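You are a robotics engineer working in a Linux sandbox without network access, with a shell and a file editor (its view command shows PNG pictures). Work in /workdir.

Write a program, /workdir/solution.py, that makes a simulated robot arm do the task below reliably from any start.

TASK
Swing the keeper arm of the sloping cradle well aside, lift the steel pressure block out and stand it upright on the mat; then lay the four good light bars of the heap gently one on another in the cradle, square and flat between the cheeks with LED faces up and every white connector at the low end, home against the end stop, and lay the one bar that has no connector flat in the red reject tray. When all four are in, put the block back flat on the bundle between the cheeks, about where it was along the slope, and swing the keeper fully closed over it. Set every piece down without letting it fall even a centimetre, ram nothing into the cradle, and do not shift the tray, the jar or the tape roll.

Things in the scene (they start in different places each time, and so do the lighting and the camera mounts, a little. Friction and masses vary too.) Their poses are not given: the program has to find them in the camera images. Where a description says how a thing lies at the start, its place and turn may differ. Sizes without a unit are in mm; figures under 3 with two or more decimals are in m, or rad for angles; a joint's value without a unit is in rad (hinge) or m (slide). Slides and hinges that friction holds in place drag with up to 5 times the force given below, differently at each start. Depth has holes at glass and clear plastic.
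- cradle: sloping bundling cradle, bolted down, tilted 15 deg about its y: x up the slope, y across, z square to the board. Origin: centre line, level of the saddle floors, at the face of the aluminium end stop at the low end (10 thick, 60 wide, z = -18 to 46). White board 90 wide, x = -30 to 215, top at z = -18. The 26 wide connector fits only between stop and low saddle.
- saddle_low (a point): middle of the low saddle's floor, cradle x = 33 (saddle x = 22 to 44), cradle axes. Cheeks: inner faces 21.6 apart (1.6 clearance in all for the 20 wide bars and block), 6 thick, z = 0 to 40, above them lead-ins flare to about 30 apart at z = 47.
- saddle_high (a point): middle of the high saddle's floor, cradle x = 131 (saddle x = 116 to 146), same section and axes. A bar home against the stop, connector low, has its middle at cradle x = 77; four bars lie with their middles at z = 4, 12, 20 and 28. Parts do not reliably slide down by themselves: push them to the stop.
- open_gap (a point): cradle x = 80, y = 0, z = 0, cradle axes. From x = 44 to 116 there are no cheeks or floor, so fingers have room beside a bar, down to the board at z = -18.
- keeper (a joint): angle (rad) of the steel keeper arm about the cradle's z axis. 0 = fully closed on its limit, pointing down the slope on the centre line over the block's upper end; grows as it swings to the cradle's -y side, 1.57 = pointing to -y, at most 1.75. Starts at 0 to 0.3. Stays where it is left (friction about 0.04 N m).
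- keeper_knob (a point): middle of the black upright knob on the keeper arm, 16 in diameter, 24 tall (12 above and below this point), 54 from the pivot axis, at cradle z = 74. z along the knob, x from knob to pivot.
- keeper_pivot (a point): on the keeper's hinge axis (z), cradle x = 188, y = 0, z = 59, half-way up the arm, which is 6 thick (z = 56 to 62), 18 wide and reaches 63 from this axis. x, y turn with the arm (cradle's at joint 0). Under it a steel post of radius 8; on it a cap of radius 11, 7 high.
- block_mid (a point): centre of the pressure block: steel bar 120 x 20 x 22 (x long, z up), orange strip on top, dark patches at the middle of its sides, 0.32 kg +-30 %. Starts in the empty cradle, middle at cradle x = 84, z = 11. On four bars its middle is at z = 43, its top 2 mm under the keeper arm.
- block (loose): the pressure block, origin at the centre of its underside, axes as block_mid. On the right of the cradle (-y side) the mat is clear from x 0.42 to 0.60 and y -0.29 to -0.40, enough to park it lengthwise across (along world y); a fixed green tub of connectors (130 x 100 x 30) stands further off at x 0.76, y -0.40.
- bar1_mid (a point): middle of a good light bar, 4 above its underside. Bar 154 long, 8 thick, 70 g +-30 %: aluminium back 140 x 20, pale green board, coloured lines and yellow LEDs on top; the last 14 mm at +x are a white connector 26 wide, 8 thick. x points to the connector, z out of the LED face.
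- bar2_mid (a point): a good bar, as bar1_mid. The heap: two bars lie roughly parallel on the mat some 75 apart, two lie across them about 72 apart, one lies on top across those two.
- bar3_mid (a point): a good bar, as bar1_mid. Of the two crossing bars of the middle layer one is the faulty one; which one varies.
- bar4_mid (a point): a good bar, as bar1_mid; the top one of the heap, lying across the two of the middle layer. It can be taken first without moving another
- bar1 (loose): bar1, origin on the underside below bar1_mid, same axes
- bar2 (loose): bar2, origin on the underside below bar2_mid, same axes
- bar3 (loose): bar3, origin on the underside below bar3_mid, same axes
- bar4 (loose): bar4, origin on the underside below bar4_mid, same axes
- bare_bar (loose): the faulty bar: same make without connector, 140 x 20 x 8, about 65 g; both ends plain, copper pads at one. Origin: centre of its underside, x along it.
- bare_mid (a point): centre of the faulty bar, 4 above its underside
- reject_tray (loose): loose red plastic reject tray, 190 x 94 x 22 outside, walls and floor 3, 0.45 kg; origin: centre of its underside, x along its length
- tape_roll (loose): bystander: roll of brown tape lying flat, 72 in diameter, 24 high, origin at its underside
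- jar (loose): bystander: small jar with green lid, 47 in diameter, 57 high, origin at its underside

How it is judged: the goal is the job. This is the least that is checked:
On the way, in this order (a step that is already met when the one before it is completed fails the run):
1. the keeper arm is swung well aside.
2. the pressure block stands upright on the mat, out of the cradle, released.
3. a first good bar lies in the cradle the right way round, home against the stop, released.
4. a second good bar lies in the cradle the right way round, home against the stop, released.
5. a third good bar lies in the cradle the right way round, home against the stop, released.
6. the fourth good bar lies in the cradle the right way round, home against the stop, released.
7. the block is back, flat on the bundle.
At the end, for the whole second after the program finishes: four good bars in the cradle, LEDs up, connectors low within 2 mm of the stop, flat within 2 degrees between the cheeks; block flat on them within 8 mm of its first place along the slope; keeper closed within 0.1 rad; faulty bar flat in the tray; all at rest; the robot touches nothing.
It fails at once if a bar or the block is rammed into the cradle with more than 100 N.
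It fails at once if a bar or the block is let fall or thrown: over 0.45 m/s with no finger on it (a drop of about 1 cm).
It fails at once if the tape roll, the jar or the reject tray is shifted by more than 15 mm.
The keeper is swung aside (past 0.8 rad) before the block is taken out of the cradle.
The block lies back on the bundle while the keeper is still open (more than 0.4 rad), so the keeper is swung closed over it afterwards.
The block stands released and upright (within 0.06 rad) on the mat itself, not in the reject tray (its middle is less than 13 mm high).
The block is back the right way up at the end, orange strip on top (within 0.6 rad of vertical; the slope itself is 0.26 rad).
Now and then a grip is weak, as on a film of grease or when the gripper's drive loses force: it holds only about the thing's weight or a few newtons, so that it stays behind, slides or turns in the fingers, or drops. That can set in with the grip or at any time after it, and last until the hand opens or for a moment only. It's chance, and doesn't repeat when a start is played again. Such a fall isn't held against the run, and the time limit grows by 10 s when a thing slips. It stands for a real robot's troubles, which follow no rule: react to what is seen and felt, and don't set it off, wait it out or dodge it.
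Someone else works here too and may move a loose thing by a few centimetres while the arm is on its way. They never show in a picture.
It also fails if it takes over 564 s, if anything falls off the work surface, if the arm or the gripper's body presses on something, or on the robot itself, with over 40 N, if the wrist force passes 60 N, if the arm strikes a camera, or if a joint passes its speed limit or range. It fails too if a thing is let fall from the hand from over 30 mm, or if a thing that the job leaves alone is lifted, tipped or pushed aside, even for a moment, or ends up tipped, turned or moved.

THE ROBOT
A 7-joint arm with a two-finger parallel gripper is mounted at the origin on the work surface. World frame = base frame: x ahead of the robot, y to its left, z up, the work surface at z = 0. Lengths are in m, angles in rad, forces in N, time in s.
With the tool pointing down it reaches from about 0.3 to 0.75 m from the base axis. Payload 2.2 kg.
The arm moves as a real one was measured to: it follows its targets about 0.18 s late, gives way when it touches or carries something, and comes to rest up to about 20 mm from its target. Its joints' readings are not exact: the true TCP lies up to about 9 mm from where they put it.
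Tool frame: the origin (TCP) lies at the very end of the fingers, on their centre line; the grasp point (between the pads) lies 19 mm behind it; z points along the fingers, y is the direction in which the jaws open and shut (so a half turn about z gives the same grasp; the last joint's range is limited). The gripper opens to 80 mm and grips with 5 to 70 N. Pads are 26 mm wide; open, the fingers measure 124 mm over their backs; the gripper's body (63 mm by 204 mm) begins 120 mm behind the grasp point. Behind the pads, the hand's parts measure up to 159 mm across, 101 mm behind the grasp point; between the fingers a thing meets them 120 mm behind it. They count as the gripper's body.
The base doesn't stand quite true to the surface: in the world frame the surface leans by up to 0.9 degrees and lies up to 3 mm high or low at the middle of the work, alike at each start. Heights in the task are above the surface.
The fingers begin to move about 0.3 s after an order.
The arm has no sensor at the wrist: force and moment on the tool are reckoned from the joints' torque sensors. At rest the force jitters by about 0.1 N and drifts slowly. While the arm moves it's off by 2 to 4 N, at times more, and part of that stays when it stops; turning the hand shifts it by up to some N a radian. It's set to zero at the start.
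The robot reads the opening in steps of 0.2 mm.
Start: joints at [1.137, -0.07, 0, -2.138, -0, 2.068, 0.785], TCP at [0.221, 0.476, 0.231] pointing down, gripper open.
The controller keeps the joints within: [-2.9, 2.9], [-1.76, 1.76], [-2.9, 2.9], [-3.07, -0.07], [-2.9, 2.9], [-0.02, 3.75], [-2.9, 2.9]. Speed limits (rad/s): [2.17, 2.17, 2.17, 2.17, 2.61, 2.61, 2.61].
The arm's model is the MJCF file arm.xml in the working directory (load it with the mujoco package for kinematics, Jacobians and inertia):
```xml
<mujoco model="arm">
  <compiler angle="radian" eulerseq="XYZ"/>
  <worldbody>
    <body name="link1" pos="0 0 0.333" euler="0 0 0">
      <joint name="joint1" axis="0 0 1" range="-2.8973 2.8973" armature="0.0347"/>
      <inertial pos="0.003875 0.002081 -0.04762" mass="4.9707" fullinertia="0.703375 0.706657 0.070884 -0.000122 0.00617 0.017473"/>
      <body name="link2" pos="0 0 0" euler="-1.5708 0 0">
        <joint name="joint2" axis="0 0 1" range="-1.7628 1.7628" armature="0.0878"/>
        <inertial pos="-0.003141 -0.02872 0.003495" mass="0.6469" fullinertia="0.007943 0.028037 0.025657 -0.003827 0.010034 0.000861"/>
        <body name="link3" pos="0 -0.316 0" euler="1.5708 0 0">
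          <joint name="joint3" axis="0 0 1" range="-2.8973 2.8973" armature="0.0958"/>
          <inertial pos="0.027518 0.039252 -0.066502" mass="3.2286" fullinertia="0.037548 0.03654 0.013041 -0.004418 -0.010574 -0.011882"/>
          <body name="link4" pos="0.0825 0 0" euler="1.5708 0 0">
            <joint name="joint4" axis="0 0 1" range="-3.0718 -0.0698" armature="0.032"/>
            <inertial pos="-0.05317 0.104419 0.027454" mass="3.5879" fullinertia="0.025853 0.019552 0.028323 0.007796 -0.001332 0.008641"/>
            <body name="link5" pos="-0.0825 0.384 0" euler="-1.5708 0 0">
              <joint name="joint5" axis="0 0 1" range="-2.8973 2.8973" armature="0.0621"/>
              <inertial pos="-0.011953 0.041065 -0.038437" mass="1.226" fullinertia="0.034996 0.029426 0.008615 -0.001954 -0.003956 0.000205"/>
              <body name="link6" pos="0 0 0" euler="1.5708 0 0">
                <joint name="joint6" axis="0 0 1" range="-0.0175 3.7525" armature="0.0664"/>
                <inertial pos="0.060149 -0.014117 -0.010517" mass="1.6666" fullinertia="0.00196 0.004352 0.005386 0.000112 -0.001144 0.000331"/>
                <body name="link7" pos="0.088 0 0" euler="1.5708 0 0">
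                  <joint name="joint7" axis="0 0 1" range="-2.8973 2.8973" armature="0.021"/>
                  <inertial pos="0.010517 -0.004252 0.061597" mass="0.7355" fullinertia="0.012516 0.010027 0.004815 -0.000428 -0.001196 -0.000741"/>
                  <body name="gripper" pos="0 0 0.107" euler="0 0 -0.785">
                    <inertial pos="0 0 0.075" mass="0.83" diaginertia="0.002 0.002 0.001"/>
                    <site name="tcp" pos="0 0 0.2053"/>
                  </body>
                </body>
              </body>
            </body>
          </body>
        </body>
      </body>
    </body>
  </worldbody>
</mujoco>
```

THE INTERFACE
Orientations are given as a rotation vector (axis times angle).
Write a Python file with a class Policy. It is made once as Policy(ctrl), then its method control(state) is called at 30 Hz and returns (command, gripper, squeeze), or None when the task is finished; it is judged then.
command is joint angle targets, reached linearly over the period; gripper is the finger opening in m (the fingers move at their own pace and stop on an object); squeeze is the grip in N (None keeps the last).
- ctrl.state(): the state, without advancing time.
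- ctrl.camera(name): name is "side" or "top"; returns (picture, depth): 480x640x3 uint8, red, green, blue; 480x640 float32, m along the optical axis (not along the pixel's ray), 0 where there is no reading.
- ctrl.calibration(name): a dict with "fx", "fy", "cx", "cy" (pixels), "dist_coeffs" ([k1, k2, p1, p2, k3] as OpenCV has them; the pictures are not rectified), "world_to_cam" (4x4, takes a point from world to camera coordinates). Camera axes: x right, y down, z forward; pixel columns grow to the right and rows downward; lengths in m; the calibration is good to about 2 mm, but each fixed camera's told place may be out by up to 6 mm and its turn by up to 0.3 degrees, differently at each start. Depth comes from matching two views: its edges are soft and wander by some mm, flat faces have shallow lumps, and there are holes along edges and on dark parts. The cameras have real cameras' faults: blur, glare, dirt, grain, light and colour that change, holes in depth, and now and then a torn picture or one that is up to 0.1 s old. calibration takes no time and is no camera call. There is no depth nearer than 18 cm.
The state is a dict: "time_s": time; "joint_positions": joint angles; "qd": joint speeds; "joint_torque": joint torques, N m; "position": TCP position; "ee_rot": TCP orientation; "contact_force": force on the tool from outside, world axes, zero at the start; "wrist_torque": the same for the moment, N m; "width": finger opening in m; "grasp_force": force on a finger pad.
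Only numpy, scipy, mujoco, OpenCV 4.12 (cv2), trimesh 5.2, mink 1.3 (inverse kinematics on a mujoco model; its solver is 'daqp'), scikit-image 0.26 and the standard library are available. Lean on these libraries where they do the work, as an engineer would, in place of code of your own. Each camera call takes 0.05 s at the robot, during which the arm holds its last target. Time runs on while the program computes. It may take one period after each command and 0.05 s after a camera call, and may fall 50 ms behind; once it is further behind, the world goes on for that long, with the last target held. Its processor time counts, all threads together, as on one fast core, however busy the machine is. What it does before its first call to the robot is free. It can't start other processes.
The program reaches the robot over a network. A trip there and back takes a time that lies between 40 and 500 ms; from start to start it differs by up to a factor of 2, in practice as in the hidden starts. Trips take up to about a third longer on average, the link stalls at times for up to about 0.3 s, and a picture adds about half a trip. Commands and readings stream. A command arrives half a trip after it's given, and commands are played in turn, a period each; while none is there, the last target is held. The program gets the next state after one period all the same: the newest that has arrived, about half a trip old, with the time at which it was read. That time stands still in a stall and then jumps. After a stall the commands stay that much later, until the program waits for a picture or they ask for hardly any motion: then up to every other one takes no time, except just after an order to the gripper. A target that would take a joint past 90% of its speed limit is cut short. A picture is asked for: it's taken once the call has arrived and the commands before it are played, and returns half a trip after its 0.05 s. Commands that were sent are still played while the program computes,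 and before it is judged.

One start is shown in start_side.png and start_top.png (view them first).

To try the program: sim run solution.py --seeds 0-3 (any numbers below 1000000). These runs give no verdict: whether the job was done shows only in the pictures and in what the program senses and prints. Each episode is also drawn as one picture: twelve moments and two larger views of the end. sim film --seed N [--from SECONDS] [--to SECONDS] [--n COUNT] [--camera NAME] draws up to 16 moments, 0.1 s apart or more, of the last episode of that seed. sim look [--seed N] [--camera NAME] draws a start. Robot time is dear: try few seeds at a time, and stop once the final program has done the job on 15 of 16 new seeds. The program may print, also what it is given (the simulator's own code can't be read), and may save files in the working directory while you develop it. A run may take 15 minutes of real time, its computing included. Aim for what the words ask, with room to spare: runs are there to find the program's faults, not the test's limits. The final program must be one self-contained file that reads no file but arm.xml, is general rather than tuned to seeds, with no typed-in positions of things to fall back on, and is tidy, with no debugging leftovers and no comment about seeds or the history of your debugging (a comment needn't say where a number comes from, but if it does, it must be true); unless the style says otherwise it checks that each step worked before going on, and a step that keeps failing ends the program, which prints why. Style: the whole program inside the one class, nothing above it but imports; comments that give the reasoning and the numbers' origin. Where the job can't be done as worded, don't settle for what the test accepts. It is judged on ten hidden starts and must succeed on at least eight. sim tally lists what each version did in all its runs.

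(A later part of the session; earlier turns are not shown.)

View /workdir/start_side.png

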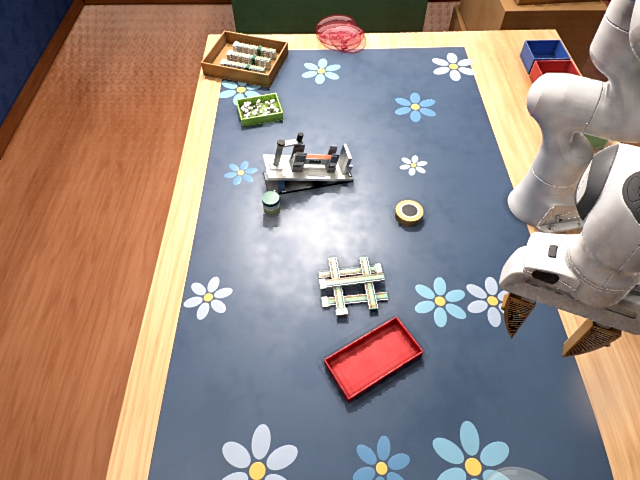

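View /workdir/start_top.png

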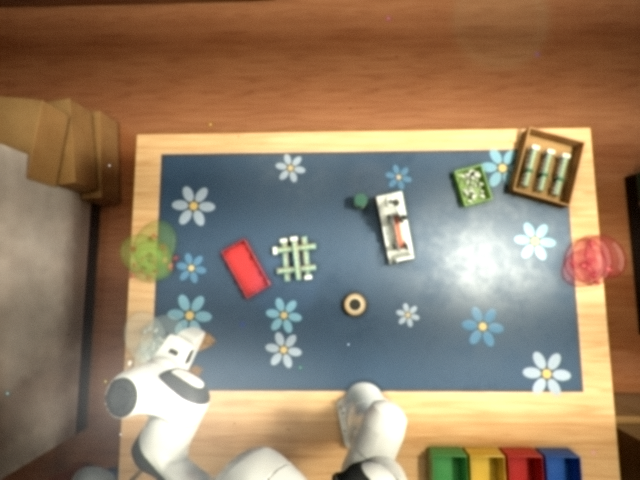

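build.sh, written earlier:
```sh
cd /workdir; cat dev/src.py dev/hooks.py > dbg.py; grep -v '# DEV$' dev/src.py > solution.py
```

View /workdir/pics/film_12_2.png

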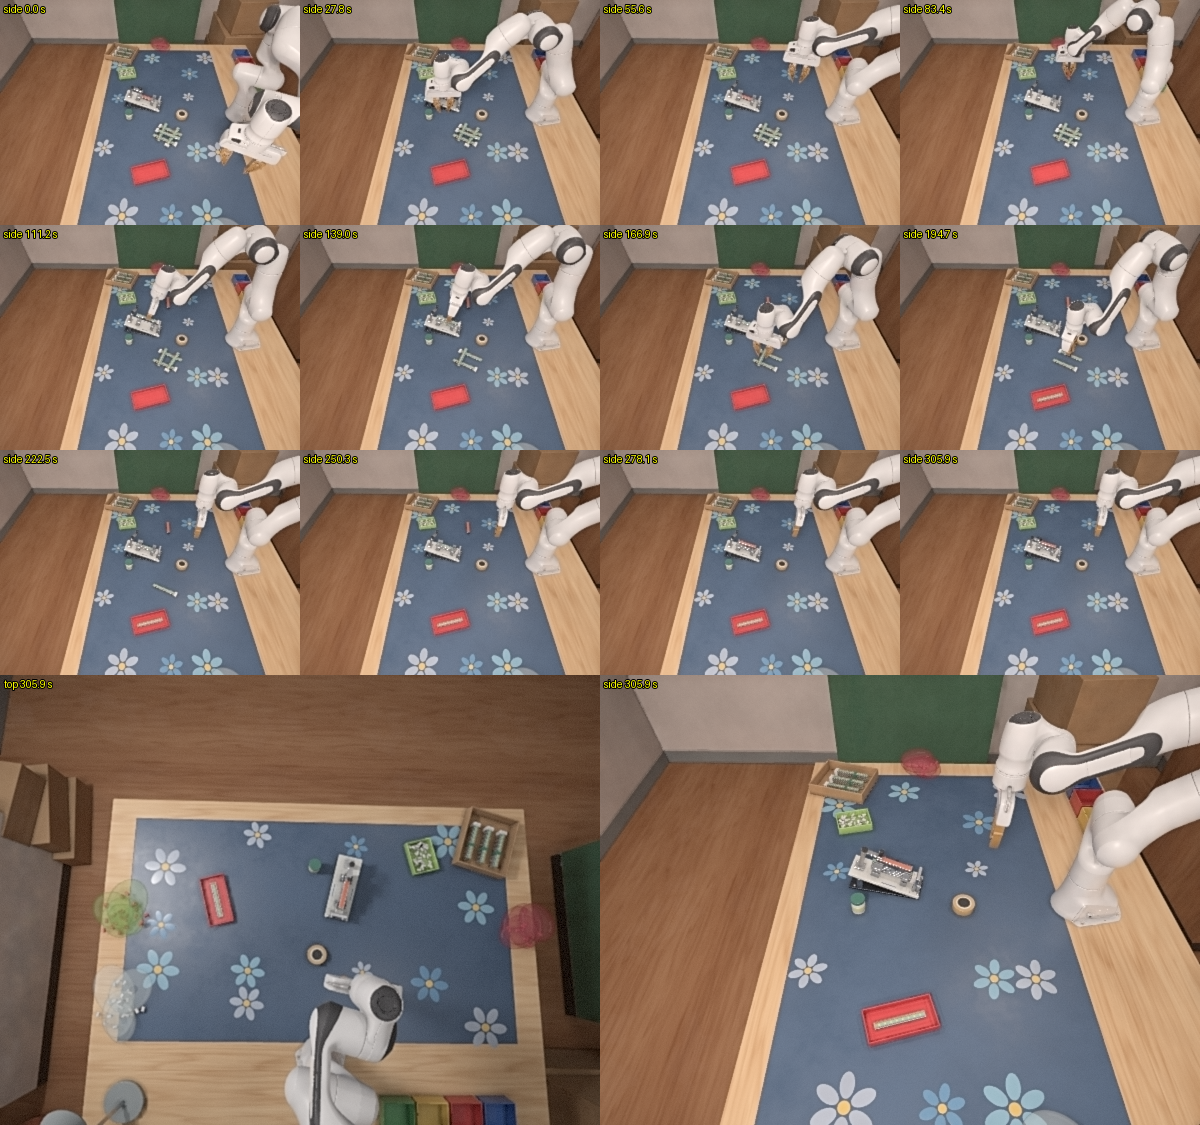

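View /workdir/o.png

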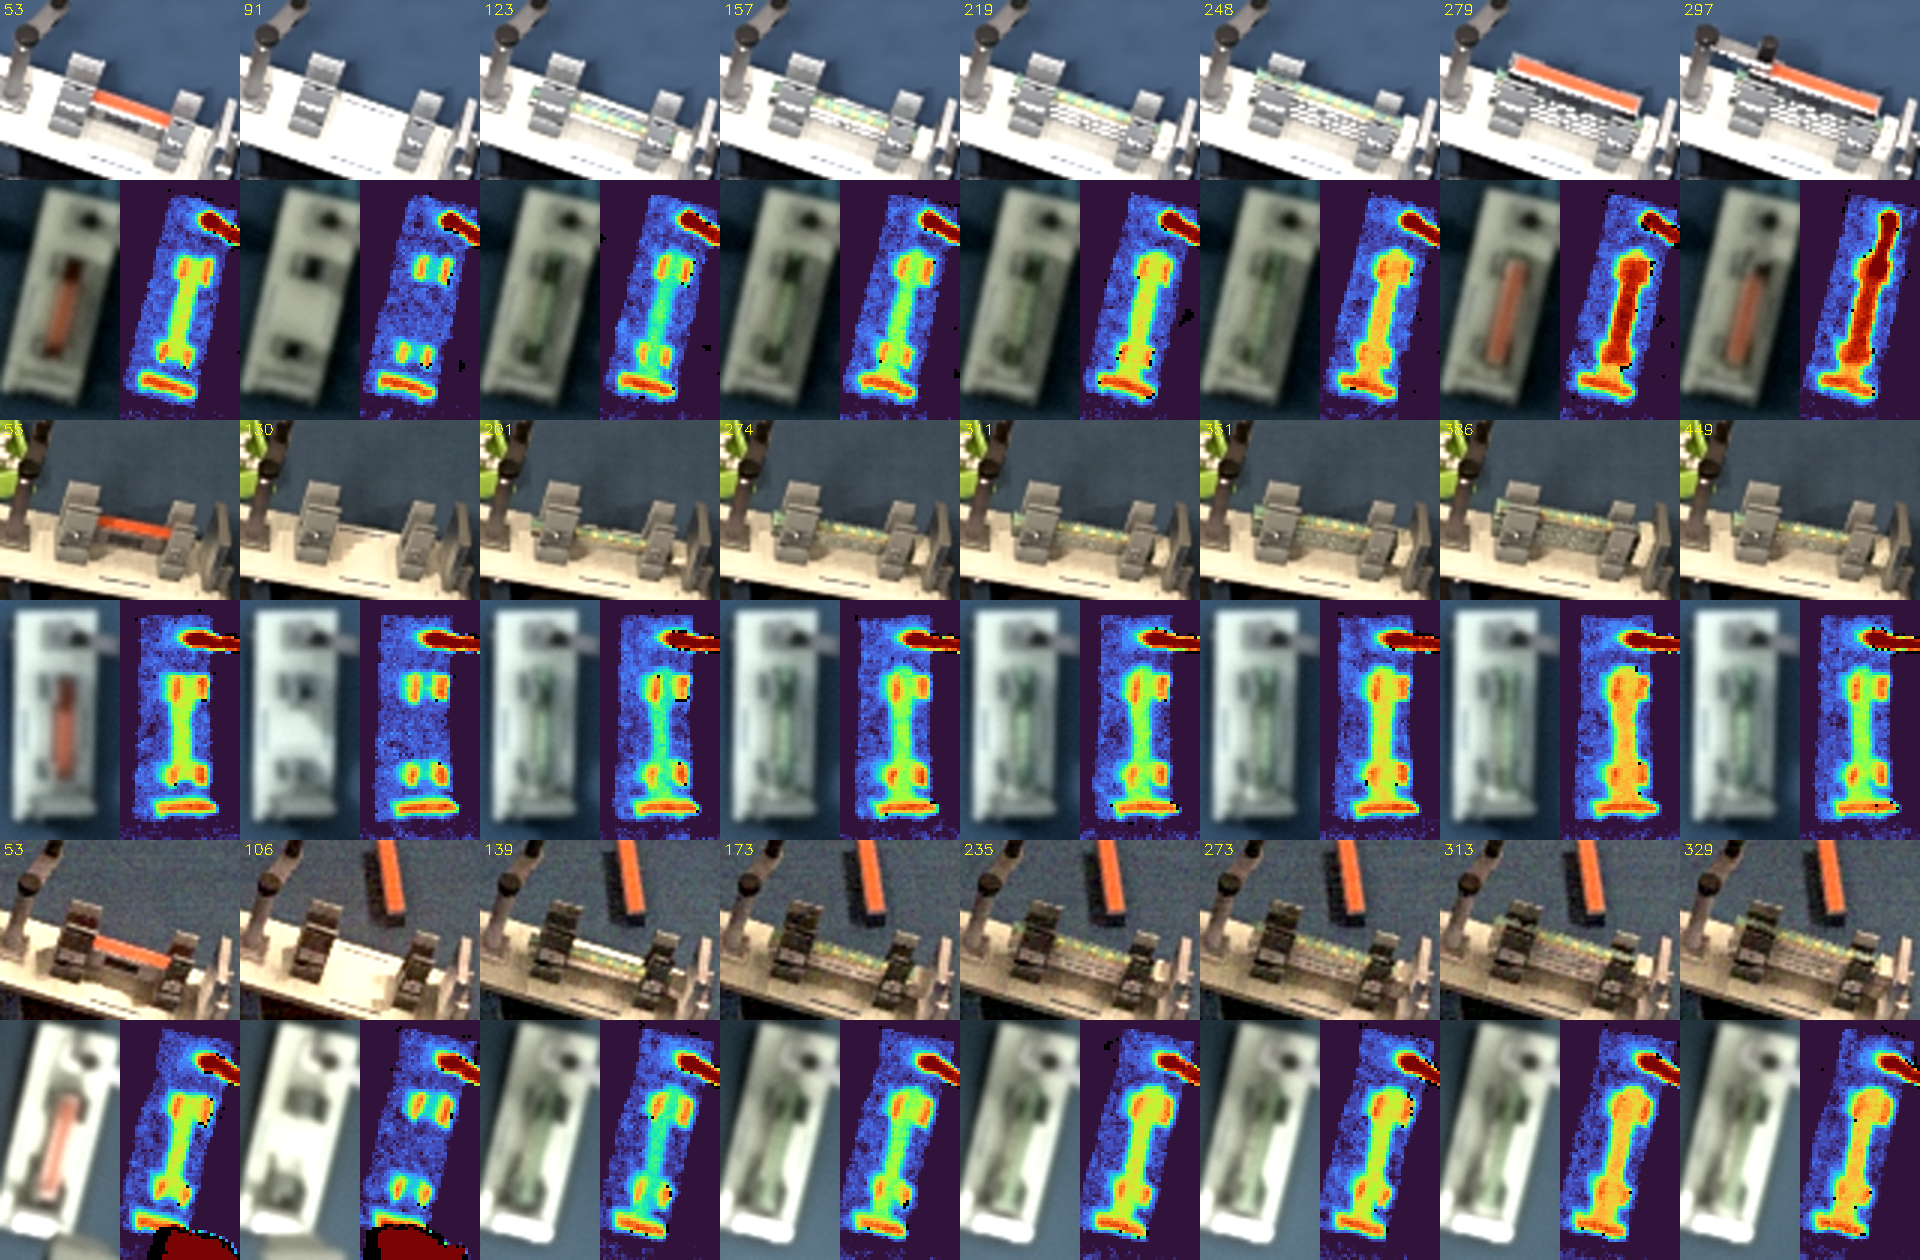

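```bash
cd /workdir; cat > a.py <<'E'
from dev.view import *
from scipy import ndimage
np.set_printoptions(precision=2,suppress=True,linewidth=170)
for id in ('8401','5168','3665'):
    P=load_policy(id)
    for g in surveys(id):
        P.use(g); sc=P.scene
        xs=np.arange(56,105,4); ys=np.arange(-12,13,2)
        # crest
        pts=P.apply(np.linalg.inv(P.cradle),P.cloud(sc.top)); pts=pts[(abs(pts[:,0]-.08)<.026)&(abs(pts[:,1])<.02)&(pts[:,2]<.09)]
        m=[np.median(pts[abs(pts[:,1]-y/1000)<.0055,2]) if (abs(pts[:,1]-y/1000)<.0055).any() else -1 for y in range(-8,9,1)]; y=np.argmax(m)-8; q=pts[abs(pts[:,1]-y/1000)<.0055]; sl=np.polyfit(q[:,0]-.08,q[:,2],1)
        out=[]
        for F in (sc.side.rgb[...,1]-(sc.side.rgb[...,0]+sc.side.rgb[...,2])/2, P.redness(sc.side)):
            zs=np.arange(-4,75,.5); ss=np.arange(-.4,.41,.01); X=np.arange(-22,23,2.)
            Z,S,XX,YY=np.meshgrid(zs,ss,X,[-3,0,3],indexing='ij'); W=np.stack([XX+80,YY,Z+S*XX],-1).reshape(-1,3)/1000
            v=P.sample(F,P.project(sc.side.cam,P.apply(P.cradle,W))).reshape(Z.shape).mean((2,3))
            r=v-np.maximum(np.roll(v,24,0),np.roll(v,-24,0))*0; i,j=np.unravel_index(r.argmax(),r.shape); out+=[zs[i],ss[j],v[i,j],np.median(v)]
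        print(id,'%3.0f'%g[0][3]['time_s'],'crest %.1f y %d sl %.2f'%(max(m)*1000,y,sl[0]),np.array(out))
E
python a.py
```

```text
8401   1 crest 22.3 y -3 sl -0.05 [ -4.      0.4    -0.464  -3.194  23.5     0.    123.38    1.512]
8401  53 crest 22.6 y -4 sl -0.04 [ -4.     -0.4    -0.206  -3.349  23.5     0.    115.401   2.17 ]
8401  91 crest -17.3 y -8 sl -0.02 [  7.5     0.39    0.009  -1.943  14.      0.39    0.078 -11.858]
8401 123 crest 8.3 y -1 sl 0.01 [  9.5     0.01   30.171  -1.947  -4.     -0.23    3.986 -17.939]
8401 157 crest 16.3 y -4 sl -0.07 [ 17.      0.02   30.558  -2.137  -4.     -0.4     3.753 -17.639]
8401 185 crest 16.5 y -2 sl -0.05 [ 17.      0.02   30.466  -2.018  -4.     -0.4     3.903 -17.666]
8401 219 crest 24.4 y -4 sl -0.06 [ 25.5     0.01   30.491   0.26   14.5    -0.05    4.913 -18.328]
8401 248 crest 32.2 y -1 sl -0.00 [ 33.     -0.03   29.271   0.138  22.5    -0.07    4.061 -15.081]
8401 279 crest 55.3 y -2 sl -0.02 [ -4.      0.4     0.938  -2.784  55.      0.    111.041   1.122]
8401 297 crest 53.7 y -2 sl -0.01 [ -4.      0.4     0.892  -2.771  55.      0.    112.017   1.208]
5168   1 crest 21.1 y -1 sl 0.02 [ -4.     -0.4     2.119   0.66   22.5     0.    138.83    9.129]
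5168  55 crest 20.1 y -1 sl -0.02 [ -4.      0.4     2.181   0.406  22.5     0.    141.423   8.559]
5168  86 crest 22.4 y 0 sl 0.24 [ -4.      0.4     2.02    0.378  21.5     0.01  142.248   4.625]
5168 130 crest -16.1 y 1 sl -0.02 [-4.     0.34  11.848  1.367  5.5   -0.14  20.617 -8.523]
5168 167 crest 7.6 y -1 sl 0.09 [ 9.5    0.01  29.363  1.29   0.5   -0.02  21.1   -8.487]
5168 201 crest 9.3 y -6 sl -0.05 [ 9.5    0.    29.619  1.558  1.    -0.02  19.295 -9.263]
5168 233 crest 8.8 y -3 sl -0.01 [ 9.5    0.01  27.938  1.393  0.5   -0.02  18.201 -8.762]
5168 274 crest 15.0 y -8 sl -0.06 [17.5   -0.01  29.392  1.169  9.5    0.    15.99  -8.778]
5168 311 crest 15.5 y -2 sl 0.00 [16.5    0.02  29.935  1.16   8.5    0.    16.02  -8.534]
5168 351 crest 24.8 y 0 sl 0.01 [25.     0.01  29.312  5.245 17.5   -0.01  16.548 -6.328]
5168 386 crest 32.4 y -4 sl 0.02 [33.5   -0.01  29.703  7.483 26.    -0.01  19.226 -4.106]
5168 449 crest 16.2 y -2 sl 0.01 [16.5    0.01  30.049  1.516  8.5   -0.01  16.793 -8.559]
5168 468 crest 15.7 y -2 sl 0.01 [16.5    0.01  29.61   1.353  8.5   -0.01  16.786 -8.725]
5168 480 crest 16.0 y -2 sl 0.11 [16.5    0.01  30.202  1.241  8.    -0.01  16.579 -8.38 ]
3665   1 crest 20.8 y 1 sl 0.05 [ 66.5    -0.31   -0.095  -3.873  18.      0.03  119.64    4.406]
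3665  53 crest 21.8 y 0 sl -0.06 [ 40.5    -0.09   -0.727  -4.084  17.5     0.    117.437   4.317]
3665  70 crest 21.0 y 0 sl -0.04 [ 54.     -0.32    3.205  -0.143  18.5     0.01  139.623  -4.945]
3665 106 crest -18.6 y 8 sl 0.01 [-4.     0.4    9.829 -1.702 74.5   -0.4   35.942  5.475]
3665 139 crest 6.2 y -2 sl -0.02 [ 5.5    0.    27.886  0.918 -4.    -0.03  31.391 -0.199]
3665 173 crest 15.1 y 0 sl -0.14 [13.5   -0.01  26.956  0.725  2.5    0.01  30.491 -3.316]
3665 204 crest 14.0 y 0 sl 0.05 [13.5    0.    29.875 -1.232  2.5   -0.01  31.297 -1.378]
3665 235 crest 23.2 y 1 sl -0.03 [21.5    0.01  27.482  0.348 11.     0.04  27.918 -0.73 ]
3665 254 crest 22.0 y 2 sl 0.19 [21.     0.    25.554  0.206 11.     0.01  30.038 -0.729]
3665 273 crest 22.6 y -2 sl -0.04 [22.    -0.01  26.329  0.502 74.5   -0.4   28.84  -1.311]
3665 313 crest 31.0 y 0 sl -0.08 [29.5   -0.01  28.277 -0.771 19.    -0.02  30.567  1.973]
3665 329 crest 30.0 y 2 sl -0.04 [29.5    0.    27.527 -0.007 19.5   -0.01  29.865  4.173]
3665 336 crest 31.3 y 0 sl -0.01 [29.5   -0.02  27.812 -0.232 19.5    0.02  30.853  6.114]
3665 361 crest 30.1 y 2 sl 0.01 [29.5    0.    32.713 -0.233 19.5   -0.01  33.668  6.609]
```

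```bash
cd /workdir; cat > a.py <<'E'
from dev.view import *
np.set_printoptions(precision=1,suppress=True,linewidth=200)
R=rd('3665'); L=[r[1] for r in R if r[0]=='st']
for a,b in ((62.3,65),(242.6,246)):
    S=[l for l in L if a<l['time_s']<b][::2]
    print(np.array([l['grasp_force'] for l in S])); print(np.array([l['width']*1000 for l in S])); print(np.array([l['act'][2]*1000 for l in S]))
for id in ('3665','5168','8401'):
    L=[r[1] for r in rd(id) if r[0]=='st']; t=np.array([l['time_s'] for l in L]); w=np.array([l['width'] for l in L]); gf=np.array([l['grasp_force'] for l in L]); op=np.array([l['open'] for l in L])
    m=(op==0)&(w<.021)&(gf<28); print(id,np.unique(t[m].round()))
sheet(rd('3665'),('board','grip','keeper','fingers'),size=(110,70),sc=4,cols=4)
E
python a.py
```

View /workdir/o.png

```text
[ 0.   0.   0.   0.   0.   0.   0.   1.1 50.  50.  32.9 31.8 31.7 31.7 31.7 31.7 31.7 31.7 31.7 31.7 31.7 31.7 31.7 31.7 31.7 31.7 31.7 31.7 31.7 31.7 31.7 31.7 12.1  0.   0.   0.   0.   0.   0.
  0.   0. ]
[40.1 40.1 40.1 40.1 36.6 32.4 26.  21.8 17.8 17.8 17.4 17.6 17.6 17.6 17.6 17.6 17.6 17.6 17.6 17.6 17.6 17.6 17.6 17.6 17.6 17.4 17.2 16.8 16.5 15.9 15.2 14.1  9.3  2.   0.5  0.5  0.5  0.5  0.5
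  0.5  0.5]
[62.8 62.8 62.8 62.8 62.8 62.8 62.8 62.8 62.7 62.7 62.7 62.7 62.7 62.7 62.7 62.7 62.7 62.7 62.7 62.7 62.7 62.7 62.7 62.9 63.2 64.1 65.9 68.8 70.8 73.  74.9 76.5 78.5 84.5 88.5 91.2 93.4 95.4 96.2
 96.3 96.2]
[ 0.   0.   0.   0.   0.   0.   0.  30.  30.  30.  30.  12.2 11.5 11.5 11.5 11.5 11.5 11.5 11.5 11.5 11.5 11.5 11.5 11.5 11.5 11.5 11.5 11.5 11.5 11.5 11.5 11.5 11.5 11.5 11.5 11.5 11.8 11.8 11.6
 11.5 11.5 11.5 11.5 11.5 11.5 11.5 11.5 11.5 11.5 11.5 11.5 11.6]
[40.1 40.1 40.1 34.6 31.5 28.4 21.8 15.  15.  15.  15.  17.4 17.6 17.6 17.6 17.6 17.6 17.6 17.6 17.6 17.6 17.6 17.6 17.6 17.6 17.6 17.6 17.6 17.6 17.6 17.6 17.6 17.6 17.6 17.6 17.8 17.8 17.8 17.8
 17.8 17.8 17.8 17.8 17.8 17.8 17.8 17.8 17.8 17.8 17.8 17.8 17.9]
[74.5 74.5 74.5 74.5 74.5 74.5 74.5 74.5 74.5 74.5 74.5 74.5 74.5 74.5 74.5 74.5 74.5 74.5 74.5 74.4 74.3 74.2 74.1 74.  73.9 73.6 73.5 73.3 73.1 72.9 72.9 72.9 72.9 72.9 72.9 72.4 71.7 71.5 71.2
 71.1 71.1 71.1 71.1 71.1 71.1 71.1 71.1 71.1 71.1 71.1 71.1 70.6]
3665 [ 63.  64.  65.  66.  79. 117. 153. 154. 188. 215. 243. 244. 245. 246. 266. 289. 321. 348.]
5168 [102. 141. 181. 217. 244. 291. 328. 364. 404. 494.]
8401 [134. 169. 197. 229. 259.]
```

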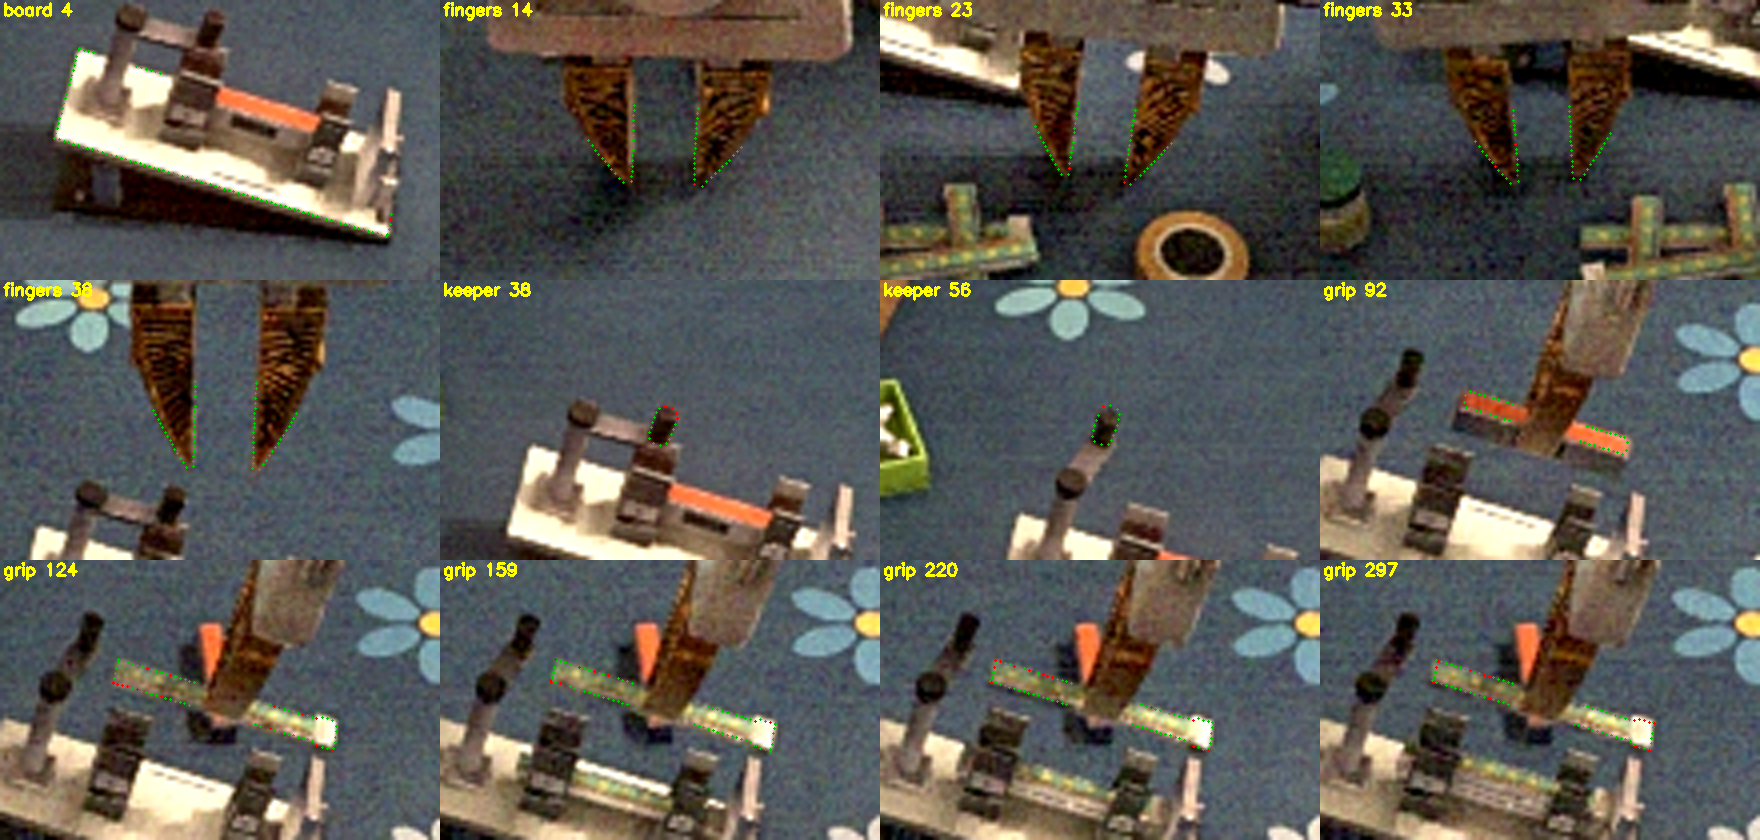

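```bash
cd /workdir; python - <<'E'
from dev.ed import *
F='dev/src.py'
between(F,"    def job(self):","    def attempt(",'''    def job(self):
        self.first_look()
        yield from self.calibrate()
        yield from self.set_keeper(1.6, 0.4)
        yield from self.take_block_out()
        yield from self.sort_bars()
        yield from self.put_block_back()
        yield from self.set_keeper(0.0, 0.09)
        if not self.slot_holds(4 * self.LAYER + self.BLOCK, self.redness):
            raise self.Setback("the block no longer lies flat on the bundle")

''')
between(F,"    def take_block_out(","    # ------------------------------------------------------------------ the steps",'''    def take_block_out(self):
        self.tidy = self.scene.from_above
        # Nothing but the block can be in the cradle yet, so it need not be sought there.
        block = self.block(self.cradle @ self.frame((self.block_x, 0, 0)), in_cradle=True)
        for earlier_tries in range(4):
            yield from self.attempt(self.block_to_mat(block, untouched=not earlier_tries))
            block = self.find_block()
            if block and self.slot_felt:
                self.tidy = self.scene.from_above
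                return
            block = block or self.stray(self.block(None), 0.0)
            if block is None:
                raise self.Setback("the block is not to be seen, or not upright")
        raise self.Setback("the block will not come out onto the mat")

    def sort_bars(self):
        """Always the highest free bar: the good ones into the cradle, the bare one into the tray."""
        seated, rejected, setbacks, bar = 0, False, 0, None
        while seated < 4 or not rejected:
            if setbacks > 8:
                raise self.Setback("the bars keep going wrong")
            # The bar of a step that went wrong may have stayed in the cradle, neatly or askew.
            if bar and bar.good and self.bars_in_slot() == seated + 1:
                step = self.push_home_again(seated)
            else:
                bar = (bar and self.stray(bar, self.LAYER * seated)) or self.find_bar(seated < 4, not rejected)
                if bar is None:
                    setbacks += 3
                    print("No bar is to be seen lying free with its LEDs up.")
                    yield from self.survey()
                    continue
                step = self.bar_to_cradle(bar, seated) if bar.good else self.bar_to_tray(bar)
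            worked = yield from self.attempt(step)
            count = self.bars_in_slot()
            if bar.good and worked and count == seated + 1:
                seated, bar, self.tidy = count, None, self.scene.from_above
            elif not bar.good and self.bare_bar_is_rejected():
                rejected, bar = True, None
            else:
                setbacks += 1
                seated = seated if count is None else min(seated, count)

    def put_block_back(self):
        for _ in range(4):
            block = self.find_block() or self.block_on_bundle() or self.stray(self.block(None), 4 * self.LAYER)
            if block is None:
                raise self.Setback("the block is not to be seen, or not upright")
            yield from self.attempt(self.block_to_cradle(block))
            block = self.block_on_bundle()
            if block and abs(self.apply(np.linalg.inv(self.slot), block.pose[:3, 3])[0] - self.block_x) < 0.004:
                return
        raise self.Setback("the block will not go back on the bundle")

''')
sub(F,("            if block and self.slot_felt:","            if block:"),
("            block = block or self.stray(self.block(None), 0.0)","            block = self.stray(self.block(None), 0.0)"),
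("    GRID = (","    BLOCK = 0.022  # the block's height\n    GRID = ("),("height=0.022, tip","height=self.BLOCK, tip"),
("        # Nothing but the block can be in the cradle yet, so it need not be sought there.\n","        if not self.slot_holds(self.BLOCK, self.redness, 0.006):\n            raise self.Setback(\"the block is not in the cradle\")\n"))
between(F,"    def block_to_mat(","    def feel_slot(",'''    def block_to_mat(self, block, untouched):
        spot = self.free_spot((0.45, -0.35), 0.09)  # as near as may be to the strip that the task keeps clear
        self.note("spot", spot)  # DEV
        from_floor = untouched or self.slot_holds(self.BLOCK, self.redness, 0.006)
        yield from self.grasp(block, self.heading(self.cradle) if from_floor else None)
        if from_floor:
            yield from self.feel_slot()
        yield from self.show_over_cradle(self.slot @ self.frame((self.block_x, 0, 0)))
        if untouched:
            self.block_x += np.clip(self.piece_in(self.slot)[0] - self.block_x, -0.004, 0.004)
        sunk = yield from self.lay_down(self.frame(spot, np.pi / 2), 0.03)
        if untouched and abs(sunk) < 0.002:
            # The block came off the slot's floor, so meeting the mat early or late tells that floor's height.
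            self.slot = self.slot @ self.frame((0, 0, 0.0004 - sunk))

''')
between(F,"        yield from self.push_home(home, 0.003","    def push_home_again(",'''        yield from self.push_home(home, 0.003 - self.piece_in(home)[0], (-0.0025, 0.0055))

    def push_home(self, home, distance, expected):
        """Slides the held bar down the slope and lets go. It is home when 4 N more move it no further."""
        down_slope, up = home[:3, 0], home[:3, 2]
        self.push = -up
        yield from self.glide((self.pose + np.r_[down_slope * distance, 0, 0, 0], 0.01))
        before, stalled = -np.inf, False
        for newtons in (5, 9, 13):
            yield from self.lean(newtons * down_slope - up, 0.4)
            yield from self.rest()
            now = self.piece_in(home)[0]
            self.note("pushed", newtons, self.piece_in(home) * 1000, home[:3, :3].T @ self.force(), self.state["grasp_force"])  # DEV
            stalled, before = now - before < 0.0008, now  # the fingers alone bend 0.3 to 0.5 mm under 4 N
            if stalled or now > expected[1]:
                break
        yield from self.release()
        if not (stalled and expected[0] < now < expected[1]):
            raise self.Setback("the bar was not felt to meet the stop")

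''')
sub(F,('''        yield from self.push_home(home, 0.006)
        yield from self.release()
''','''        yield from self.push_home(home, 0.005, (-0.002, 0.011))  # it can lie up to 8 mm short of home
'''))
between(F,"    def grasp(self","        # The pads centre the piece",'''    def room_for_fingers(self, piece):
        """Where along a piece, and how wide open, the fingers can come down without meeting its neighbours."""
        for along, opening in itertools.product((0, 10, -10, 20, -20), (40, 32)):
            # A finger is a wedge whose back climbs 2 mm for each mm outwards.
            backs = np.vstack([self.lattice(range(along - 12, along + 13, 4), (-y, y), [2 * y - opening])
                               for y in range(opening // 2 + 2, 48, 4)])
            points = self.apply(piece.pose, backs + (0, 0, piece.tip_height))
            if np.all(self.sample(self.scene.heights.T, self.cells(points)) < points[:, 2] + 0.003):
                return along / 1000, opening / 1000
        return 0.0, 0.032

    def grasp(self, piece, yaw=None):
        """Closes the fingers on a piece's sides, if possible at the middle, where its weight does not turn it."""
        T = piece.pose
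        in_slot = piece.in_cradle and abs(self.apply(np.linalg.inv(self.cradle), T[:3, 3])[1]) < 0.006
        along, self.opening = (0.0, 0.04) if in_slot else self.room_for_fingers(piece)
        self.note("room", along, self.opening)  # DEV

        def above(height):
            return self.pose_at(T, (along, 0, height), yaw)

        yield from self.travel(above(0.06), 0.19)
        yield from self.settle(0.0015)
        if not piece.in_cradle:
            self.last_look(piece)
        yield from self.glide((above(piece.height + 0.016), 0.025 if piece.unsure else 0.045),
                              (above(piece.tip_height), 0.025), until=self.touching)
        yield from self.rest()
        self.note("down", self.apply(np.linalg.inv(T), self.hand()[:3, 3]) * 1000, self.state["grasp_force"])  # DEV
        if self.apply(np.linalg.inv(T), self.hand()[:3, 3])[2] > piece.tip_height + 0.003:
            raise self.Setback("a finger came down on something")
        if self.touching():  # on what the piece lies on: the tips must not drag on it
            self.adopt_pose()
            yield from self.glide((self.backed_off(0.001), 0.01))
        for _ in range(3):
            yield from self.jaws(0.0, piece.squeeze)
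            self.note("closed", self.apply(np.linalg.inv(T), self.hand()[:3, 3]) * 1000, self.state["width"], self.state["grasp_force"])  # DEV
            if not 0.012 < self.state["width"] < 0.0225:  # 20 mm read as 15 to 18, as the fingers bend
                raise self.Setback("the fingers did not close on the piece")
            if self.state["grasp_force"] > 0.85 * piece.squeeze:
                break
            print(f"At {self.state['time_s']:.0f} s: the grip feels weak; gripping again.")
            yield from self.jaws(0.03)
        else:
            raise self.Setback("the grip stays weak")
''')
sub(F,("            return abs(points[:, 0]) > 0.022","            return abs(self.apply(piece.grip, points)[:, 0]) > 0.022"),
("            yield from self.drive(self.solve(pose))\n","""            q = self.solve(pose)
            periods = int(abs(q - self.q).max() * self.RATE / 1.6) + 1  # rad/s, well under the joints' limits
            for between in np.linspace(self.q, q, periods + 1)[1:]:
                yield from self.drive(between)
"""),
("            if self.load > 1:  # the block's","            if np.linalg.norm(off[:3]) > 0.015:\n                raise self.Setback(\"something keeps the hand from its place\")\n            if self.load > 1:  # the block's"),
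("y = np.clip(self.pose[1], -0.1, 0.15)","y = np.clip(self.pose[1], -0.05, 0.08)"),
("np.arange(-0.02, 0.0201, 0.001)[:, None]","np.arange(-0.026, 0.0261, 0.001)[:, None]"))
between(F,"    def in_tray(self)","    def ridges(",'''    def lies_in_tray(self, face):
        """Is this the top face of a bar that lies flat on the tray's floor, 3 mm above the mat?"""
        ends = self.apply(np.linalg.inv(self.find_tray()) @ face, self.lattice((-45, 45), (0,), (0,)))
        return np.all(abs(ends) < (0.092, 0.036, 0.0155))

    def bare_bar_is_rejected(self):
        return any(self.lies_in_tray(face) for face, (red, green, _) in self.faces() if green > 0.8 * red)

''')
sub(F,('''            allowed = (np.linalg.norm(self.cell_centres(), axis=2) < 0.79) & ~self.on_cradle(0.008)
''','''            centres = self.cell_centres()
            tub = np.linalg.norm(centres - (0.76, -0.4, 0), axis=2) < 0.095  # its green walls look like bars
            allowed = (np.linalg.norm(centres, axis=2) < 0.82) & ~tub & ~self.on_cradle(0.008)
'''),
('''            if green > max(red, blue) * 1.02:
                bar = self.read_bar(face)
                if bar and (good if bar.good else bare) and not self.is_in_tray(bar):''','''            if green > max(red, blue) * 1.02 and not self.lies_in_tray(face):
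                bar = self.read_bar(face)
                if bar and (good if bar.good else bare):'''),
("from_above=self.height_map(top)[0], faces=None)","from_above=self.height_map(top)[0], faces=None, tray=None)"),
("        floor = self.cell_centres() + (0, 0, 0.011)","        if self.scene.tray is not None:\n            return self.scene.tray\n        floor = self.cell_centres() + (0, 0, 0.011)"),
("                    return fit.pose if fit.support > 0.5 else rough","                    self.scene.tray = fit.pose if fit.support > 0.5 else rough\n                    return self.scene.tray"))
between(F,"    def is_in_tray(","    def read_bar(","")
between(F,"    def slot_face(","    # ------------------------------------------------------------------ fitting shapes",'''    def slot_top(self, shade):
        """Height and slope, in the cradle's frame, of the coloured top of what lies in the open gap, or None.

        The line of colour in the side picture gives both finely; the top camera's depth must bear it out.
        """
        p = self.apply(np.linalg.inv(self.cradle), self.cloud(self.scene.top))
        p = p[(abs(p[:, 0] - 0.08) < 0.026) & (p[:, 2] < 0.09)]
        # Depth edges wander, so the crest is sought a little to either side.
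        strips = [p[abs(p[:, 1] - y) < 0.0055, 2] for y in np.arange(-0.008, 0.0081, 0.001)]
        crest = max((np.median(strip) for strip in strips if len(strip)), default=np.inf)
        if not -0.005 < crest < 0.09:
            self.note("slot_top", "crest", crest)  # DEV
            return None
        z, slope, x, y = np.meshgrid(crest + np.arange(-0.012, 0.0121, 0.0005), np.arange(-0.45, 0.451, 0.01),
                                     np.arange(-0.022, 0.0221, 0.002), (-0.003, 0, 0.003), indexing="ij")
        points = self.apply(self.slot, np.stack([x + 0.08, y, z + slope * x], axis=-1).reshape(-1, 3))
        colour = self.sample(shade(self.scene.side), self.project(self.cams["side"], points)).reshape(z.shape).mean((2, 3))
        best = np.unravel_index(colour.argmax(), colour.shape) + (0, 0)
        self.note("slot_top", crest, z[best], slope[best], colour.max(), colour.min())  # DEV
        # In pictures a bar's top stands out by some 25 levels of green, the block's by over 100 of red.
        faint = np.ptp(colour) < (55 if shade is self.redness else 10)
        if faint or abs(z[best] - crest) > 0.007:
            return None
        return (z[best] + crest) / 2, slope[best]

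    def slot_holds(self, height, shade, within=0.004):
        """Does something of this colour lie flat between the cheeks with its top at `height`?"""
        top = self.slot_top(shade)
        return top is not None and abs(top[0] - height) < within and abs(top[1]) < 0.06

    def bars_in_slot(self):
        """How many bars lie flat in the slot; None if there is none or the top one is askew."""
        top = self.slot_top(self.greenness)
        return round(top[0] / self.LAYER) if top and abs(top[1]) < 0.06 else None

    def block_on_bundle(self):
        if not self.slot_holds(4 * self.LAYER + self.BLOCK, self.redness):
            return None
        block = self.block(self.slot @ self.frame((self.block_x, 0, 4 * self.LAYER)), in_cradle=True)
        fit = self.fit_ends(block)
        along = self.apply(np.linalg.inv(self.slot), fit.pose[:3, 3])[0]
        self.note("onbundle", along, self.block_x, fit.support, fit=fit)  # DEV
        block.pose = self.slot @ self.frame((along, 0, 4 * self.LAYER))
        return block if fit.support > 0.4 else None

    def stray(self, piece, bundle):
        """Finds a piece that has come to lie in or on the cradle, above a bundle of the given height."""
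        top = self.slot_top(self.redness if piece.height == self.BLOCK else self.greenness)
        if top and top[0] > bundle + piece.height - 0.004:  # between the cheeks, where the fingers fit only in the gap
            # If it lies flat on the bundle its height is known better than it is seen.
            flat = abs(top[1]) < 0.06 and top[0] < bundle + piece.height + 0.004
            height, rise = (bundle + piece.height, 0) if flat else (top[0] + 0.001, np.arctan(top[1]))
            face = self.slot @ self.frame((0.08, 0, height), 0, rise)
        else:
            # Across the cradle: a ridge in what has risen since all was well there. Edges wander by some mm.
            risen = np.clip(self.scene.from_above - cv2.dilate(self.tidy, np.ones((5, 5))), 0, 0.012)
            ridges = self.ridges(risen * self.on_cradle(0.07), self.on_cradle(0.01))
            if not ridges:
                return None
            face, lump = self.top_face(self.scene.from_above, ridges[0], 40)
            local = np.linalg.inv(self.cradle) @ face
            self.note("stray", local[:3, 3], local[:3, 0], lump)  # DEV
            if lump > 0.008 or abs(face[2, 0]) > 0.6 or local[2, 3] < -0.015:
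                return None
        piece.pose, piece.in_cradle, piece.unsure = face @ self.frame((0, 0, -piece.height)), True, True
        return piece

''')
sub(F,("    def outline(self",'''    @staticmethod
    def greenness(view):
        return view.rgb[..., 1] - (view.rgb[..., 0] + view.rgb[..., 2]) / 2

    def outline(self'''),
("        return sorted(self.scene.faces","        return sorted(self.scene.faces"))
E
sh dev/build.sh
cat > a.py <<'E'
from dev.view import *
np.set_printoptions(precision=3,suppress=True,linewidth=170)
for id in ('8401','5168','3665'):
    P=load_policy(id); tidy=None
    for g in surveys(id):
        P.use(g); P.notes.clear()
        b=P.find_bar(1,1); s=None
        if tidy is not None: P.tidy=tidy; s=P.stray(P.bar(None,True),.1)
        tidy=P.scene.from_above; bl=P.find_block()
        print(id,'%3.0f'%g[0][3]['time_s'],'n',P.bars_in_slot(),'blk',P.slot_holds(.022,P.redness,.006),P.slot_holds(.054,P.redness),bl and P.room_for_fingers(bl),'rej',P.bare_bar_is_rejected(),'bar',b and (b.good,b.pose[:3,3],P.room_for_fingers(b)),'stray',s is not None,[a[0][1:] for a in P.notes if a[0][0]=='stray'])
E
python a.py
```

```text
8401   1 n None blk True False None rej False bar (True, array([0.476, 0.177, 0.016]), (0.0, 0.04)) stray False []
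8401  53 n None blk True False None rej False bar (True, array([0.476, 0.177, 0.016]), (0.0, 0.04)) stray False [(array([ 0.157, -0.055, -0.035]), array([ 0.068, -0.579, -0.813]), np.float64(0.04380195979319629))]
8401  91 n None blk False False (0.0, 0.04) rej False bar (True, array([0.476, 0.177, 0.016]), (0.0, 0.04)) stray False []
8401 123 n 1 blk False False (0.0, 0.04) rej False bar (True, array([0.445, 0.189, 0.008]), (0.0, 0.04)) stray True [(array([ 0.071, -0.004,  0.008]), array([ 0.997,  0.06 , -0.041]), np.float64(0.002517165557020066))]
8401 157 n 2 blk False False (0.0, 0.04) rej False bar (False, array([0.506, 0.154, 0.008]), (0.0, 0.04)) stray True [(array([ 0.075, -0.004,  0.015]), array([ 0.999, -0.008, -0.038]), np.float64(0.0019434350768845383))]
8401 185 n 2 blk False False (0.0, 0.04) rej True bar (True, array([0.457, 0.137, 0.   ]), (0.0, 0.04)) stray False []
8401 219 n 3 blk False False (0.0, 0.04) rej True bar (True, array([0.492, 0.207, 0.   ]), (0.0, 0.04)) stray True [(array([ 0.077, -0.004,  0.024]), array([ 0.998,  0.06 , -0.022]), np.float64(0.0016583808745142398))]
8401 248 n 4 blk False False (0.0, 0.04) rej True bar None stray True [(array([ 0.073, -0.003,  0.031]), array([ 1.   , -0.008, -0.004]), np.float64(0.0014704977374760768))]
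8401 279 n None blk False True None rej True bar None stray True [(array([ 0.087, -0.004,  0.054]), array([ 1.   , -0.008, -0.021]), np.float64(0.0023340461468586795))]
8401 297 n None blk False True None rej True bar None stray False [(array([ 0.176, -0.007,  0.028]), array([ 0.497, -0.055, -0.866]), np.float64(0.03654661101187795))]
5168   1 n None blk True False None rej False bar (True, array([0.542, 0.155, 0.016]), (0.0, 0.04)) stray False []
5168  55 n None blk True False None rej False bar (True, array([0.542, 0.155, 0.016]), (0.0, 0.04)) stray False [(array([ 0.162, -0.054, -0.022]), array([-0.185, -0.535, -0.824]), np.float64(0.03167003699267669))]
5168  86 n None blk True False None rej False bar (True, array([0.542, 0.155, 0.016]), (0.0, 0.04)) stray False []
5168 130 n None blk False False (0.0, 0.04) rej False bar (True, array([0.542, 0.155, 0.016]), (0.0, 0.04)) stray False []
5168 167 n 1 blk False False (0.0, 0.04) rej False bar (False, array([0.499, 0.159, 0.008]), (0.0, 0.04)) stray True [(array([ 0.067, -0.004,  0.007]), array([-0.999, -0.029,  0.021]), np.float64(0.0036328356796971584))]
5168 201 n 1 blk False False (0.0, 0.04) rej False bar (False, array([0.499, 0.159, 0.008]), (0.0, 0.04)) stray False []
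5168 233 n 1 blk False False (0.0, 0.04) rej True bar (True, array([0.571, 0.154, 0.008]), (0.0, 0.04)) stray False []
5168 274 n 2 blk False False (0.0, 0.04) rej True bar (True, array([0.533, 0.117, 0.   ]), (0.0, 0.04)) stray False []
5168 311 n 2 blk False False (0.0, 0.04) rej True bar (True, array([0.533, 0.117, 0.   ]), (0.0, 0.04)) stray False []
5168 351 n 3 blk False False (0.0, 0.04) rej True bar (True, array([0.54 , 0.192, 0.   ]), (0.0, 0.04)) stray True [(array([ 0.073, -0.004,  0.024]), array([ 0.999, -0.039, -0.005]), np.float64(0.0012888792367592532))]
5168 386 n 4 blk False False (0.0, 0.04) rej True bar None stray True [(array([ 0.075, -0.006,  0.031]), array([-0.999, -0.028, -0.014]), np.float64(0.0009269428005542942))]
5168 449 n 2 blk False False (0.0, 0.04) rej True bar (True, array([ 0.579, -0.064,  0.008]), (0.0, 0.04)) stray False []
5168 468 n 2 blk False False (0.0, 0.04) rej True bar (True, array([ 0.579, -0.064,  0.008]), (0.0, 0.04)) stray False []
5168 480 n 2 blk False False (0.0, 0.04) rej True bar (True, array([ 0.579, -0.064,  0.008]), (0.0, 0.04)) stray False [(array([ 0.187, -0.027,  0.035]), array([ 0.305, -0.822,  0.481]), np.float64(0.019918633302841913))]
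3665   1 n None blk True False None rej False bar (True, array([0.508, 0.041, 0.016]), (0.0, 0.04)) stray False []
3665  53 n None blk True False None rej False bar (True, array([0.508, 0.041, 0.016]), (0.0, 0.04)) stray False [(array([ 0.163, -0.036, -0.007]), array([-0.078, -0.788, -0.611]), np.float64(0.04008177107751879))]
3665  70 n None blk True False None rej False bar (True, array([0.508, 0.041, 0.016]), (0.0, 0.04)) stray False []
3665 106 n None blk False False (0.0, 0.04) rej False bar (True, array([0.508, 0.041, 0.016]), (0.0, 0.04)) stray False []
3665 139 n 1 blk False False (0.0, 0.04) rej False bar (True, array([0.474, 0.043, 0.008]), (0.0, 0.04)) stray True [(array([ 0.047, -0.003,  0.006]), array([ 1.  , -0.  , -0.01]), np.float64(0.002149391368791329))]
3665 173 n 2 blk False False (0.0, 0.04) rej False bar (False, array([0.546, 0.043, 0.008]), (0.0, 0.04)) stray True [(array([ 0.072, -0.   ,  0.015]), array([ 0.998, -0.   , -0.067]), np.float64(0.0018067443991154203))]
3665 204 n 2 blk False False (0.0, 0.04) rej True bar (True, array([0.508, 0.003, 0.   ]), (0.0, 0.04)) stray False []
3665 235 n 3 blk False False (0.0, 0.04) rej True bar (True, array([0.508, 0.08 , 0.   ]), (0.0, 0.04)) stray True [(array([ 0.075, -0.002,  0.023]), array([ 0.999, -0.   , -0.045]), np.float64(0.0008900454485610368))]
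3665 254 n 3 blk False False (0.0, 0.04) rej True bar (True, array([0.508, 0.08 , 0.   ]), (0.0, 0.04)) stray False []
3665 273 n 3 blk False False (0.0, 0.04) rej True bar (True, array([0.508, 0.08 , 0.   ]), (0.0, 0.04)) stray False []
3665 313 n 4 blk False False (0.0, 0.04) rej True bar None stray True [(array([ 0.079, -0.002,  0.03 ]), array([ 0.998,  0.067, -0.018]), np.float64(0.00157364825841029))]
3665 329 n 4 blk False False (0.0, 0.04) rej True bar None stray False []
3665 336 n 4 blk False False (0.0, 0.04) rej True bar None stray False []
3665 361 n 4 blk False False (0.0, 0.04) rej True bar None stray False []
```

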